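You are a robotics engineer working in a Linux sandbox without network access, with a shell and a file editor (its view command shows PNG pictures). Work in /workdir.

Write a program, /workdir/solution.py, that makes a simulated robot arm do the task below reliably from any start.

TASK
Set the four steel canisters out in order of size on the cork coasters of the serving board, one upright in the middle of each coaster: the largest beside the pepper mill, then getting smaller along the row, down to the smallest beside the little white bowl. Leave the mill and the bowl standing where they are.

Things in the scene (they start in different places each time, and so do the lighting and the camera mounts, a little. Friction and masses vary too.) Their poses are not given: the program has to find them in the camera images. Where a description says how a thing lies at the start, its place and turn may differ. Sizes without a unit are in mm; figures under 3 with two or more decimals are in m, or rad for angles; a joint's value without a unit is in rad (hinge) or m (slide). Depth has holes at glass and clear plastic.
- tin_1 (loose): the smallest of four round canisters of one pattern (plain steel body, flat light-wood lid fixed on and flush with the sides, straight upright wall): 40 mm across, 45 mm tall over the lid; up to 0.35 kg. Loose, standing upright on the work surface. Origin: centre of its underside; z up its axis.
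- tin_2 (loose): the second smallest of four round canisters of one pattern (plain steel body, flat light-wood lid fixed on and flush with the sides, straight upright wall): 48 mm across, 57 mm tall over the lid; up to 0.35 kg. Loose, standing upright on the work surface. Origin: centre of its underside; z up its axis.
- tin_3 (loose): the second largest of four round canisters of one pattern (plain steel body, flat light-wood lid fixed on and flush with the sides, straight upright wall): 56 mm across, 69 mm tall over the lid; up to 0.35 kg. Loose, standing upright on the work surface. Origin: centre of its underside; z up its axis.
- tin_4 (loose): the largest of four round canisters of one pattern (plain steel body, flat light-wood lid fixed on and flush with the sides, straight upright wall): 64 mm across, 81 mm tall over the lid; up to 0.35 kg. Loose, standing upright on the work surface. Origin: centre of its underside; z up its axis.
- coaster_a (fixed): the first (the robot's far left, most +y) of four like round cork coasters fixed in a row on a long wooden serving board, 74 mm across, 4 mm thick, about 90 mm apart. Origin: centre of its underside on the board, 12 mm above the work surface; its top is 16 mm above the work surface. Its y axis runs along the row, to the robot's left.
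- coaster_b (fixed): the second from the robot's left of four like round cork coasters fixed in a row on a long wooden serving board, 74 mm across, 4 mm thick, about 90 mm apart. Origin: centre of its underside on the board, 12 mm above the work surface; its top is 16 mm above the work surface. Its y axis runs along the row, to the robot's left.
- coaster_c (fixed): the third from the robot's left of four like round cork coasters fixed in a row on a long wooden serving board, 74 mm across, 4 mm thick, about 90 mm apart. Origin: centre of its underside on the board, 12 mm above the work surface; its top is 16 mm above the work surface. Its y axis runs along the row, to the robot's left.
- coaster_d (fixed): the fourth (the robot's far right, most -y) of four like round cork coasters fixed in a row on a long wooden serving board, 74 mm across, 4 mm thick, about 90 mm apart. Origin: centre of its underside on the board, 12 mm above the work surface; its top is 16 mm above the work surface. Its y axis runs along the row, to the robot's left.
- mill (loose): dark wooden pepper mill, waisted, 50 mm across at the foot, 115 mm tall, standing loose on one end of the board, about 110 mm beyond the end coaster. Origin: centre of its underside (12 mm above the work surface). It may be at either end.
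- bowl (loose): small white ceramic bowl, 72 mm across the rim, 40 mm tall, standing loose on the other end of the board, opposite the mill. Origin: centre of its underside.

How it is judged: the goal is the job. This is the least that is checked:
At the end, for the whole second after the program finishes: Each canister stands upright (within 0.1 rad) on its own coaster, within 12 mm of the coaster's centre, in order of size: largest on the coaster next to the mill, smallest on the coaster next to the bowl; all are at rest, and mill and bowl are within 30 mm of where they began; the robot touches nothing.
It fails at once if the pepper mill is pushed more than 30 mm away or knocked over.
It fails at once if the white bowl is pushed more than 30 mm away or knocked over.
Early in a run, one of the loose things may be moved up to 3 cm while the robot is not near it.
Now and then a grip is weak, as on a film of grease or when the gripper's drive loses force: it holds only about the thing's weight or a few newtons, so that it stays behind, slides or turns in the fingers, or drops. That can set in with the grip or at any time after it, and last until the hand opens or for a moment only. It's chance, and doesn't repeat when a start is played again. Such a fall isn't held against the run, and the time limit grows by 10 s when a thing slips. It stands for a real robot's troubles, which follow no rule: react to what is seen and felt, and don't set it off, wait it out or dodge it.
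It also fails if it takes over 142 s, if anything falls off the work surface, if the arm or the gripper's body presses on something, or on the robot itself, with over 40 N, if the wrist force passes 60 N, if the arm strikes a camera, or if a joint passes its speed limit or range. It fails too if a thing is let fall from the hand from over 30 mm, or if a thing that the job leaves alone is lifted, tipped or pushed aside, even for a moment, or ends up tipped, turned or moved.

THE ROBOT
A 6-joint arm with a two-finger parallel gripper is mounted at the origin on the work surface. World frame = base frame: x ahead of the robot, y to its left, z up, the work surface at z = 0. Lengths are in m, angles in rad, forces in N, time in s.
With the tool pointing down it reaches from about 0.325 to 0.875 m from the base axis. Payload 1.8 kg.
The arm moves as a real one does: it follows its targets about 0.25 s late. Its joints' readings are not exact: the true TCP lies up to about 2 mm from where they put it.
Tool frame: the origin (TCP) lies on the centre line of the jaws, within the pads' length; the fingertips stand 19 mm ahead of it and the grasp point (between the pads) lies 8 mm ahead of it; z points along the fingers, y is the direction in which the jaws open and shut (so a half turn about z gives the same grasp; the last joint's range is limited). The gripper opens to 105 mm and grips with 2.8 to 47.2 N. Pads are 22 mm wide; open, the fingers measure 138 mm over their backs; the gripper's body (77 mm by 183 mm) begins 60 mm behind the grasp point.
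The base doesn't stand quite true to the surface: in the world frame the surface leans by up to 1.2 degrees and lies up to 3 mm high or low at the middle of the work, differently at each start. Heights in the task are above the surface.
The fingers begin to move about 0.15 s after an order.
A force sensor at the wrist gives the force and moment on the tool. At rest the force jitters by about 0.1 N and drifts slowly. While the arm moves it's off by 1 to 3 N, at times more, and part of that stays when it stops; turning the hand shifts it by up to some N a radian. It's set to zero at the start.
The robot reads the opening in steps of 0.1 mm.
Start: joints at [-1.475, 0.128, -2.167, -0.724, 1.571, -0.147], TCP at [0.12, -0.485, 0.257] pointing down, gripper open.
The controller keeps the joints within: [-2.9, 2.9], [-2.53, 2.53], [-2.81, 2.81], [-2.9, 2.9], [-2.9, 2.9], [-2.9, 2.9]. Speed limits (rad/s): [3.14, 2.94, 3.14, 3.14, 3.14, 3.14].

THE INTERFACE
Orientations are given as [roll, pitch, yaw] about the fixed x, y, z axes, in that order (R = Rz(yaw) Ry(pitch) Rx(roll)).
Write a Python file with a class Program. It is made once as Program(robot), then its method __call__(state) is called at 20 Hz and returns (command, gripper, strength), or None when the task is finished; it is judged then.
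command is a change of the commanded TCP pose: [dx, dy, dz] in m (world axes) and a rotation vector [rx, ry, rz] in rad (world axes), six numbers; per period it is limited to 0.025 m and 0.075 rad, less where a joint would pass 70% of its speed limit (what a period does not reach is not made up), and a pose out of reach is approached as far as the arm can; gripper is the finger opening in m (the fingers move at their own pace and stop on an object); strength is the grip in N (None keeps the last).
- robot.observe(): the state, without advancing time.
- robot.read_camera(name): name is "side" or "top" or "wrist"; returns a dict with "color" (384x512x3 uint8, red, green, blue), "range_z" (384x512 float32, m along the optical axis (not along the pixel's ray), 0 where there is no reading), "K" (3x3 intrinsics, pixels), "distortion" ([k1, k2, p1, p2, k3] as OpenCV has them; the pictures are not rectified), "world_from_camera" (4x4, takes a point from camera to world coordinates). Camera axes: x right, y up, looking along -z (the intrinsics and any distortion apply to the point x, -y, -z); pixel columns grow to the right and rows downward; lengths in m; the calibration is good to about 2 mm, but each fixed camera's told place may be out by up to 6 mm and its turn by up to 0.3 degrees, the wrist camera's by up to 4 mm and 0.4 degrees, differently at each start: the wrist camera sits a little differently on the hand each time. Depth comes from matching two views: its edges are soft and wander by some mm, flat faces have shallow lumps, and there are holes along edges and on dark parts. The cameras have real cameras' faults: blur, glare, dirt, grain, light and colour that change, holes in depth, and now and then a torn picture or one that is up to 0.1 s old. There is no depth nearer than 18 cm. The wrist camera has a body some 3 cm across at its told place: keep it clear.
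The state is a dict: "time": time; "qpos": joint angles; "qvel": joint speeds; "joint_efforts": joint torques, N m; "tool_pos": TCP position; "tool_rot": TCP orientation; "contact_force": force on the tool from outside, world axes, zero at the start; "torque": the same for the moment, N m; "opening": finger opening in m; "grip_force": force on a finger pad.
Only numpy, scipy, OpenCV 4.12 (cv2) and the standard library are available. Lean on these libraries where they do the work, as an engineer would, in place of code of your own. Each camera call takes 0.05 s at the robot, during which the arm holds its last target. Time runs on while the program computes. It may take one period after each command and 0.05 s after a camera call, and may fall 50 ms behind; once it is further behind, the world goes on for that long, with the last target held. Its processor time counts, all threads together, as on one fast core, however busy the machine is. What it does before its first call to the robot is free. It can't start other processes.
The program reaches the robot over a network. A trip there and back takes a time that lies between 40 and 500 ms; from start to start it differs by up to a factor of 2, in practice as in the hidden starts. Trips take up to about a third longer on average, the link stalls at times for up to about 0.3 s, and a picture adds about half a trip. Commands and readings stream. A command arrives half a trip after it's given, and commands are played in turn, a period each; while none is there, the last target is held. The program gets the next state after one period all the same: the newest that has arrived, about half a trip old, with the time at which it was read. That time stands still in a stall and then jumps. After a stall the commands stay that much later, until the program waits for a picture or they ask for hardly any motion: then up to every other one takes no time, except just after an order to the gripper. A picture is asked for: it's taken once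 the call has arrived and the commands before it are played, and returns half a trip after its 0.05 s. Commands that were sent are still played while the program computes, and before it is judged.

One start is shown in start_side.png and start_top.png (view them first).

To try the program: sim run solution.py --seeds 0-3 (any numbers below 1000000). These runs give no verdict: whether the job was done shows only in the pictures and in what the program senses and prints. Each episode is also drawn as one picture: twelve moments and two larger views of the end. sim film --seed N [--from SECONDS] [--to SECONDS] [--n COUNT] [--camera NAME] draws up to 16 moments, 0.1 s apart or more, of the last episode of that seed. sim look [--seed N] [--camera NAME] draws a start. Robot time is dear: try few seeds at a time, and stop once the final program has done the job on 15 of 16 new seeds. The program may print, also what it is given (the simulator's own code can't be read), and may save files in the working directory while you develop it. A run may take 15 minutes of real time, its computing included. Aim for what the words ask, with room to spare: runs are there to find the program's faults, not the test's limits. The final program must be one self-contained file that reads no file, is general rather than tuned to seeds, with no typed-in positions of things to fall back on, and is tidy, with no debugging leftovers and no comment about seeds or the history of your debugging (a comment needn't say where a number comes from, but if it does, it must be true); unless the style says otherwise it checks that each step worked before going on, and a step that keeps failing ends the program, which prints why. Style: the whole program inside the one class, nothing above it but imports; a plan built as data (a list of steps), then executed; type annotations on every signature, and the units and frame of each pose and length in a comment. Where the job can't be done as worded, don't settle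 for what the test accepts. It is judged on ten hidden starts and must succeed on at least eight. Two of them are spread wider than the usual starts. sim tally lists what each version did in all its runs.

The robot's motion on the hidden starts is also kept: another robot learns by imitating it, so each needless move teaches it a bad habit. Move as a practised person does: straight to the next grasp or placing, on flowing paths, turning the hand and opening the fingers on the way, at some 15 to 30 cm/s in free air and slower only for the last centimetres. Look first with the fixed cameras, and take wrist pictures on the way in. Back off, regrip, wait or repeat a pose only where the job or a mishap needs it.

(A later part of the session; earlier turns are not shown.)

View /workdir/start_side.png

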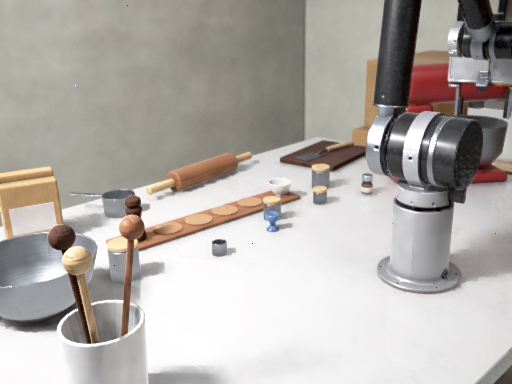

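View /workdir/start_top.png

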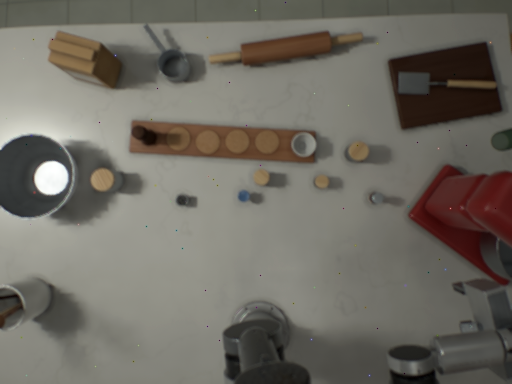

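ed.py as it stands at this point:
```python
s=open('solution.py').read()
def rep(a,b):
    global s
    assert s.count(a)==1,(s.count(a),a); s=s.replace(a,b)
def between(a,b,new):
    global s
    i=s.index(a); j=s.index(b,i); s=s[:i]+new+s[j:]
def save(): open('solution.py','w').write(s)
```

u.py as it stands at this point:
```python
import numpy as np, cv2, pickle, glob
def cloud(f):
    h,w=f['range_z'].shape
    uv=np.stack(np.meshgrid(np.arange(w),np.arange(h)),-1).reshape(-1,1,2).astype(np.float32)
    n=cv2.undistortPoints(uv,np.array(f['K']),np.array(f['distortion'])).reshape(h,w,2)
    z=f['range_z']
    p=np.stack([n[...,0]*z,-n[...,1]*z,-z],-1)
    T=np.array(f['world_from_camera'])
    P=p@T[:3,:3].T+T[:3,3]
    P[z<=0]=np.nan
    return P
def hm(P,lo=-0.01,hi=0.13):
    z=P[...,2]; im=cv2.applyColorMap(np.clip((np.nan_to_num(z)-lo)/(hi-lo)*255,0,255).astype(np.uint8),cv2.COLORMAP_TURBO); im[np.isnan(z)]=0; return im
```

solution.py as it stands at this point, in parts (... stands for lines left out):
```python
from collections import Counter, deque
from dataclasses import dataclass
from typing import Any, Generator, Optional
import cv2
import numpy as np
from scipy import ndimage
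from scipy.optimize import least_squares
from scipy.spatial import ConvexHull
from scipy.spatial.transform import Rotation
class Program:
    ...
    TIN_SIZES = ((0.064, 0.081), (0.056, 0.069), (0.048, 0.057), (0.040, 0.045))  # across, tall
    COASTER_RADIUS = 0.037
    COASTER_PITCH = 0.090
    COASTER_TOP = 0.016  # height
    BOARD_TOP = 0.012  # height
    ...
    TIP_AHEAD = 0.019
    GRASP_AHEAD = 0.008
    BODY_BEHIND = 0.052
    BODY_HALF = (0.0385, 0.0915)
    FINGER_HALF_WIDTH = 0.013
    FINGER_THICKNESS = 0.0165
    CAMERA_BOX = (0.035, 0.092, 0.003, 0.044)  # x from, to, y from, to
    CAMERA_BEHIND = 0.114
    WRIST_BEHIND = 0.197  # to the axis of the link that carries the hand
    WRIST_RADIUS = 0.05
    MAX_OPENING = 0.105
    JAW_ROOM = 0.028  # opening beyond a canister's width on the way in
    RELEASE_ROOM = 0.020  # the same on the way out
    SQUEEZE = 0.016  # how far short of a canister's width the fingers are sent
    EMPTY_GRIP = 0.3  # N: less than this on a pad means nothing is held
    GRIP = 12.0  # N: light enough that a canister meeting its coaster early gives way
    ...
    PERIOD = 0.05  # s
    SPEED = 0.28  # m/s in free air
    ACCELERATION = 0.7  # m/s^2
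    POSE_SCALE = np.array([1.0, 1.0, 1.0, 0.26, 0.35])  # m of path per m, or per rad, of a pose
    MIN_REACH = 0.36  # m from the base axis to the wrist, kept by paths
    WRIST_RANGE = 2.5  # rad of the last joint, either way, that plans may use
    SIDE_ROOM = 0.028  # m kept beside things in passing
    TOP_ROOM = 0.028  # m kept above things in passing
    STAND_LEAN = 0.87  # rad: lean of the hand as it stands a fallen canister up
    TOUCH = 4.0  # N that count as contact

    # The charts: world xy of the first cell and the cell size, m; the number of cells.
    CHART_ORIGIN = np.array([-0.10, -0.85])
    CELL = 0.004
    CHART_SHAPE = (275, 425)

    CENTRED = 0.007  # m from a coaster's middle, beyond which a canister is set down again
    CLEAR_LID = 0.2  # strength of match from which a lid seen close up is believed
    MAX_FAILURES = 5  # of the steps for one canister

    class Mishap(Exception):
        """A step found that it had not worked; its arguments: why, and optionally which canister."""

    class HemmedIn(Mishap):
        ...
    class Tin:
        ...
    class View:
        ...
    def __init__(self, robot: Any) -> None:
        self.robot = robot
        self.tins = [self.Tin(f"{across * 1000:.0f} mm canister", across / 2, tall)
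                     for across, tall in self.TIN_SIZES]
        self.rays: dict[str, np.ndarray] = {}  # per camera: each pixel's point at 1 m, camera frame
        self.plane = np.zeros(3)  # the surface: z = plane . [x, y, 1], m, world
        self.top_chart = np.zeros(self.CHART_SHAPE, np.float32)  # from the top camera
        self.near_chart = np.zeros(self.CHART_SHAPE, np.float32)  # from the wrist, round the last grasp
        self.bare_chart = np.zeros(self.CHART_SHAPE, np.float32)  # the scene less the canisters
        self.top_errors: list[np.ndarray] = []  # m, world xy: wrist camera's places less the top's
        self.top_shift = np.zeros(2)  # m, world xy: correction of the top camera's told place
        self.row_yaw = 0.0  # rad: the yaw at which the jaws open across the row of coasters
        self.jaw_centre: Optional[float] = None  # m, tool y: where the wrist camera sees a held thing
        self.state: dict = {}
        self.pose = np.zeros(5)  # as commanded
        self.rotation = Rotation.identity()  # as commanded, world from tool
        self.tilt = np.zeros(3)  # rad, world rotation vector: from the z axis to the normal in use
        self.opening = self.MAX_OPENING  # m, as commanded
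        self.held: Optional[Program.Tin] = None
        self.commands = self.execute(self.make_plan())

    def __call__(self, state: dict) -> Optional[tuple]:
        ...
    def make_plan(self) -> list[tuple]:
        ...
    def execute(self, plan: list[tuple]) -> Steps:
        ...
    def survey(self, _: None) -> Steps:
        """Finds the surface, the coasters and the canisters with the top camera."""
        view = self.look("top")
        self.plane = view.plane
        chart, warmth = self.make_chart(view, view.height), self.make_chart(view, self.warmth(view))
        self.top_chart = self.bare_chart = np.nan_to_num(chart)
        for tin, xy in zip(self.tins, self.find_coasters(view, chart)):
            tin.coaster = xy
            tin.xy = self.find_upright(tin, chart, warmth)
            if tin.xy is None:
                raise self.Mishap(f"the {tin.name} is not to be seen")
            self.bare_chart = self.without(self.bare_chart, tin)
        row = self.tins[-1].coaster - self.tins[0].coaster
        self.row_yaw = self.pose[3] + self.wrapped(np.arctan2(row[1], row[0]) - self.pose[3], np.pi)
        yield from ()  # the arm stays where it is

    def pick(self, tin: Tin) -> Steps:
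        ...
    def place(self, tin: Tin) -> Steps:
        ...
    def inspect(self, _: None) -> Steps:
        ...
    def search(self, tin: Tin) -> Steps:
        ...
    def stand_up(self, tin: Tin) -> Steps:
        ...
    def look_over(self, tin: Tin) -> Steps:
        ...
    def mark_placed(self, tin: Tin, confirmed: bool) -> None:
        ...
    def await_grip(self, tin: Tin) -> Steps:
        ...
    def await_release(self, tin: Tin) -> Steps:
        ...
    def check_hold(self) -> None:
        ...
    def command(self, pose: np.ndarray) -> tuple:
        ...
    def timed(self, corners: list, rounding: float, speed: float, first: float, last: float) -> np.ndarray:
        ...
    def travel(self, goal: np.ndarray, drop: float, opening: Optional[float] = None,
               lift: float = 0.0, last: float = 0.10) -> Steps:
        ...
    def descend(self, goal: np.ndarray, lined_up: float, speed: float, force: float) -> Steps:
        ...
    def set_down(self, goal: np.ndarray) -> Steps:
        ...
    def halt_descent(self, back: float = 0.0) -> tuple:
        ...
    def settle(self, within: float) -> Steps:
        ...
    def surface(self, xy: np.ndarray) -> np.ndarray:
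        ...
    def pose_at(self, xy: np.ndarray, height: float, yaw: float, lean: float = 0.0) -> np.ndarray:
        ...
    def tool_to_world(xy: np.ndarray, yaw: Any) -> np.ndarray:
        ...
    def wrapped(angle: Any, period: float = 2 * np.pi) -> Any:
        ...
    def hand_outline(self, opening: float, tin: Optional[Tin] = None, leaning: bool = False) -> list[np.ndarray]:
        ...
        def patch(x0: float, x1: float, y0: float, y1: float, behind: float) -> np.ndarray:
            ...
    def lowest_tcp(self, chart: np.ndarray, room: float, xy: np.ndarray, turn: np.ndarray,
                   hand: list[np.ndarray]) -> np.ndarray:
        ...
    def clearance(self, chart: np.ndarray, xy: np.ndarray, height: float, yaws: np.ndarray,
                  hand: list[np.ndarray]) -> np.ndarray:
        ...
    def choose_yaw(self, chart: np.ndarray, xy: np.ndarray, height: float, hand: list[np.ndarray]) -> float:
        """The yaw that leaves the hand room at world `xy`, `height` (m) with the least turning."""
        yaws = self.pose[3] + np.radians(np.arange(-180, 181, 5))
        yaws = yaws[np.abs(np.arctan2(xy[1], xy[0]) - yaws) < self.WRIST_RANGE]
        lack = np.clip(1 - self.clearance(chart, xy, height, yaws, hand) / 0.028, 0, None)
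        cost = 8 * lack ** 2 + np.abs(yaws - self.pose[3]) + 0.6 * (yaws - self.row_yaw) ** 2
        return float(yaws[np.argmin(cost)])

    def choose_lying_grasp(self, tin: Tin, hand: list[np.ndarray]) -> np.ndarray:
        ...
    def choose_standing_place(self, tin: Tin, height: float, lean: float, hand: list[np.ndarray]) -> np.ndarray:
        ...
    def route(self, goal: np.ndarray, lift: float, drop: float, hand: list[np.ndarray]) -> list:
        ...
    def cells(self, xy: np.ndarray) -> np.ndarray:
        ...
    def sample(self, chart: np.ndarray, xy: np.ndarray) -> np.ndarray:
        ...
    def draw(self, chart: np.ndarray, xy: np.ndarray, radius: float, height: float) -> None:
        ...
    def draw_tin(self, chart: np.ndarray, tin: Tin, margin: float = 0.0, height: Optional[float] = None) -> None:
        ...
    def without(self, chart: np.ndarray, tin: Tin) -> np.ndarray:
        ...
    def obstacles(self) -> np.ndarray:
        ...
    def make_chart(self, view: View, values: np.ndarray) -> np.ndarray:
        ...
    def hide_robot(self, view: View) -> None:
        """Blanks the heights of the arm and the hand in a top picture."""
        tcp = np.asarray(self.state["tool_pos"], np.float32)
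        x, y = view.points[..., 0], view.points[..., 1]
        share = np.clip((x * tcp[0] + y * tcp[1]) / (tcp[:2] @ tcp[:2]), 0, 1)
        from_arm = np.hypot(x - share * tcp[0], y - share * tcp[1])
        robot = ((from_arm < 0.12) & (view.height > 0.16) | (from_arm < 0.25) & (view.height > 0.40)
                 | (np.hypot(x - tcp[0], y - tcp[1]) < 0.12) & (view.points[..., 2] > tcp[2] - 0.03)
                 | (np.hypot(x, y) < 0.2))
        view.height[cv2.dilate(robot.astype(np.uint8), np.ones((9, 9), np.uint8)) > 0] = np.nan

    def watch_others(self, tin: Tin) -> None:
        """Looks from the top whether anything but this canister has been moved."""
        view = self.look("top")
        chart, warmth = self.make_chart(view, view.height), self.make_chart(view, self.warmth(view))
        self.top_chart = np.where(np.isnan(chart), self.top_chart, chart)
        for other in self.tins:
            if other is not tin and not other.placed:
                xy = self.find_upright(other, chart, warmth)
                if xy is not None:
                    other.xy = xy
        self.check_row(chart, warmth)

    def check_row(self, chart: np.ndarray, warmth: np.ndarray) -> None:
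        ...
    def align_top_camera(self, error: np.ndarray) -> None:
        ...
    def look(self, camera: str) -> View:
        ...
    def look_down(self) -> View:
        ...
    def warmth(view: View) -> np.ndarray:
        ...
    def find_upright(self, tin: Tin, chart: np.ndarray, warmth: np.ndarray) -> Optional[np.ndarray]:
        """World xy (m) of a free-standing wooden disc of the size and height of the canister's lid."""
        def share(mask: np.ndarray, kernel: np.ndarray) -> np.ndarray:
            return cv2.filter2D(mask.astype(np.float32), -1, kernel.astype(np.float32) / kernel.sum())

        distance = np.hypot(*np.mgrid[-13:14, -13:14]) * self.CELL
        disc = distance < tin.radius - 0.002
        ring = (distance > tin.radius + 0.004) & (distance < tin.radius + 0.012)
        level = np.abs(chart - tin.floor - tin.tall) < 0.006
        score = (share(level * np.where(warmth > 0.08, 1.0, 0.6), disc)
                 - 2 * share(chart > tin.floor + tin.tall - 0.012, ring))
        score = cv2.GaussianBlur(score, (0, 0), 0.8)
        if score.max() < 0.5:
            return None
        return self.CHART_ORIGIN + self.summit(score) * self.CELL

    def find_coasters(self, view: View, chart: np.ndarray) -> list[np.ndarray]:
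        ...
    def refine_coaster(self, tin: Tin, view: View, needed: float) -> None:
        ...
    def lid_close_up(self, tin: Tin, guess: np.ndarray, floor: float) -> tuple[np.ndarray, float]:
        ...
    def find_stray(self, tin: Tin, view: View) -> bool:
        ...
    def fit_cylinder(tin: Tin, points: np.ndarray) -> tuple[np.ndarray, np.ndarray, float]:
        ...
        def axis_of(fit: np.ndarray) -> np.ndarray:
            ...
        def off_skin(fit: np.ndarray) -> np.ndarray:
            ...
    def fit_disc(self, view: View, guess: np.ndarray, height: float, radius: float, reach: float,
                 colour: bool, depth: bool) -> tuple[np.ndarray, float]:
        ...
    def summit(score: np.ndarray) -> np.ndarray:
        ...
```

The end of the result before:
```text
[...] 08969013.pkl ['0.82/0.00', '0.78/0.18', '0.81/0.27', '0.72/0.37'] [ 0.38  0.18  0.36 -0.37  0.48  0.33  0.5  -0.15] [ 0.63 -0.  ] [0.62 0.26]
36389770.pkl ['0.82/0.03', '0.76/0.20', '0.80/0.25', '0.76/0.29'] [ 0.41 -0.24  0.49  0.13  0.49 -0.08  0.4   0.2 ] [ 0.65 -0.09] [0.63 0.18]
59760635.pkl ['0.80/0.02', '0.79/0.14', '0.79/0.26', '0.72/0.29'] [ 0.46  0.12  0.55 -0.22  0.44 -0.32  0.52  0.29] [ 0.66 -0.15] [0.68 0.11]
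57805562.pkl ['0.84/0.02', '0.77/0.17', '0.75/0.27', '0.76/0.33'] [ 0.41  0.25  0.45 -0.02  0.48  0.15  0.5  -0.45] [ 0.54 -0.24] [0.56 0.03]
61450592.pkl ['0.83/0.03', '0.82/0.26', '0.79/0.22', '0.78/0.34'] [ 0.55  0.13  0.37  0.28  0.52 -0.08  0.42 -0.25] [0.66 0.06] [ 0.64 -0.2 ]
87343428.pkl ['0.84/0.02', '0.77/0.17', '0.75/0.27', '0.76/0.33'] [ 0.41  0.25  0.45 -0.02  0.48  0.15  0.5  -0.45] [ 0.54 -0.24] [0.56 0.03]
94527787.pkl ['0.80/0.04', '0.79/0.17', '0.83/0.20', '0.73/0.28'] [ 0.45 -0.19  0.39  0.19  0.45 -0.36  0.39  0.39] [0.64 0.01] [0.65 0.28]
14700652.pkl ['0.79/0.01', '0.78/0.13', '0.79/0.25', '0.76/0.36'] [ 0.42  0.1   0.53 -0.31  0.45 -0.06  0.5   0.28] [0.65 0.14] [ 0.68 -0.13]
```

```bash
cd /workdir; cat > edit7.py <<'E'
from ed import *
rep("        if score.max() < 0.5:","        if score.max() < 0.45:")
rep('''                if xy is not None:
                    other.xy = xy''','''                if xy is not None and np.linalg.norm(xy - other.xy) < 0.06:
                    other.xy = xy''')
rep("np.where(np.isnan(chart), self.top_chart, chart)","np.where(np.isnan(chart) | (self.top_chart > self.TALL), self.top_chart, chart)")
rep("    CHART_SHAPE = (275, 425)\n","    CHART_SHAPE = (275, 425)\n    TALL = 0.16  # m: height above which a thing is either the robot or part of the kitchen\n")
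rep('''        robot = ((from_arm < 0.12) & (view.height > 0.16) | (from_arm < 0.25) & (view.height > 0.40)
''','''        width = 0.25 if self.top_errors else 0.12  # m; kept narrow while tall things are being charted
        robot = ((from_arm < width) & (view.height > self.TALL) | (from_arm < 0.25) & (view.height > 0.40)
''')
rep("width = 0.25 if self.top_errors else 0.12","width = 0.25 if self.surveyed else 0.12")
rep("        self.row_yaw = 0.0 ","        self.surveyed = False\n        self.row_yaw = 0.0 ")
rep("        yield from ()  #","        self.surveyed = True\n        yield from ()  #")
rep('''        lack = np.clip(1 - self.clearance(chart, xy, height, yaws, hand) / 0.028, 0, None)
        cost = 8 * lack ** 2 + np.abs(yaws - self.pose[3]) + 0.6 * (yaws - self.row_yaw) ** 2
''','''        gaps = self.clearance(chart, xy, height, yaws, hand)
        cramped = 8 * np.maximum(0, 1 - gaps / 0.028) ** 2 + 20 * np.maximum(0, 1 - gaps / 0.008)
        cost = cramped + np.abs(yaws - self.pose[3]) + 0.6 * (yaws - self.row_yaw) ** 2
''')
save()
E
python3 edit7.py
cat > rowchk.py <<'E'
from u import *
import solution
np.set_printoptions(precision=0,suppress=True,linewidth=200)
class Rb:
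    def read_camera(s,c): return s.f
    def observe(s): return s.st
class P(solution.Program):
    def fit_disc(s,v,g,*a,**k):
        r=super().fit_disc(v,g,*a,**k); s.g.append((g,r[0])); return r
ims=[]
for fn in sorted(glob.glob('data/r_*')):
    try: d=pickle.load(open(fn,'rb'))
    except Exception: continue
    rb=Rb(); rb.f,rb.st=d['pics'][0][1:3]
    box=[]; o=cv2.minAreaRect
    cv2.minAreaRect=lambda c:(box.append(o(c)),box[-1])[1]
    p=P(rb); p.g=[]; p(rb.st); cv2.minAreaRect=o
    b=[x for x in box if max(x[1])>100 and min(x[1])<40][0]; mid=p.CHART_ORIGIN+np.array(b[0])[::-1]*p.CELL
    g=np.array([a for a,_ in p.g[:4]]); f=np.array([a for _,a in p.g[:4]])
    W=[x for x in d['fits'] if x[0]>0 and x[3]==0.037 and x[8]>0.1]
    w=np.array([min([x[7] for x in W],key=lambda q:np.linalg.norm(q-c)) if W else c for c in f]); e=(w-f)*1e3; e[np.linalg.norm(e,axis=1)>50]=np.nan
    print(fn[-10:],'rect',np.array(b[1])*4,'fit-guess',((f-g)*1e3).ravel(),'fitmean-rect',(f.mean(0)-mid)*1e3,'wrist-fit',e.ravel())
    for cam,fr,st,pl,pose in d['pics'][1:]:
        if cam=='top' and st['grip_force']>=0 and abs(pose[4])<1e-6 and st['opening']<0.095 and st['tool_pos'][2]<0.09:
            rb.f,rb.st=fr,st; p.watch_others(p.tins[0])
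    ims.append(cv2.applyColorMap(np.clip(p.top_chart/0.15*255,0,255).astype(np.uint8),cv2.COLORMAP_TURBO)[::-1,::-1])
ims=ims[:12]
cv2.imwrite('a.png',np.vstack([np.hstack(ims[i:i+3]) for i in range(0,len(ims)-2,3)]))
E
python3 rowchk.py
```

View /workdir/a.png

```text
498747.pkl rect [562. 102.] fit-guess [ 6. -2.  8. -8. -5. -2. -0. -7.] fitmean-rect [3. 1.] wrist-fit [nan nan  1. -0.  2. -2.  2. -1.]
628118.pkl rect [566. 104.] fit-guess [ 3. 13. -7. 12.  1. 10.  6. 11.] fitmean-rect [-0. -0.] wrist-fit [-6.  5. -5.  2. -5.  3. -8.  4.]
581328.pkl rect [574. 107.] fit-guess [ -8.  14. -10.  11.   1.  12.   6.  18.] fitmean-rect [-3.  1.] wrist-fit [nan nan nan nan -0. -2.  0. -3.]
417360.pkl rect [103. 567.] fit-guess [  9. -12.   0. -19.   8. -19.   4. -14.] fitmean-rect [4. 2.] wrist-fit [0. 0. 0. 0. 0. 0. 0. 0.]
969013.pkl rect [108. 527.] fit-guess [ -6.  -4.  -4.  -9.  -2. -10.   8.  -6.] fitmean-rect [-3. 21.] wrist-fit [ 3.  6.  2.  7.  1.  7. -1.  7.]
389770.pkl rect [103. 567.] fit-guess [  9. -12.   0. -19.   8. -19.   4. -14.] fitmean-rect [4. 2.] wrist-fit [-10.  -4.  -5.  -3.  -7.  -4.  -8.  -2.]
760635.pkl rect [565. 105.] fit-guess [  5. -10.   5. -15.   6. -15.  -1. -16.] fitmean-rect [5. 0.] wrist-fit [ 1.  1. -0.  1. -1.  3. -1.  2.]
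805562.pkl rect [569. 106.] fit-guess [-3. -9. -1. -6. -5. -1. -6. -1.] fitmean-rect [-3.  4.] wrist-fit [0. 0. 0. 0. 0. 0. 0. 0.]
450592.pkl rect [531. 103.] fit-guess [-2.  1. -6.  7. -7.  6. -4.  4.] fitmean-rect [ -6. -16.] wrist-fit [ 0. -3.  1. -2. -0. -4.  1. -5.]
343428.pkl rect [569. 106.] fit-guess [-3. -9. -1. -6. -5. -1. -6. -1.] fitmean-rect [-3.  4.] wrist-fit [3. 3. 3. 5. 2. 2. 3. 0.]
527787.pkl rect [569. 104.] fit-guess [-2. -8. -4. -9. -8. -7. -9. -7.] fitmean-rect [-5.  4.] wrist-fit [ -9.  -7.  -9.  -6. -11.  -6.  -8.  -7.]
700652.pkl rect [103. 570.] fit-guess [ 1. 10.  3.  9.  4.  7.  5. 10.] fitmean-rect [ 4. -2.] wrist-fit [ 2. -3.  1. -2.  0. -4. -1. -4.]
```

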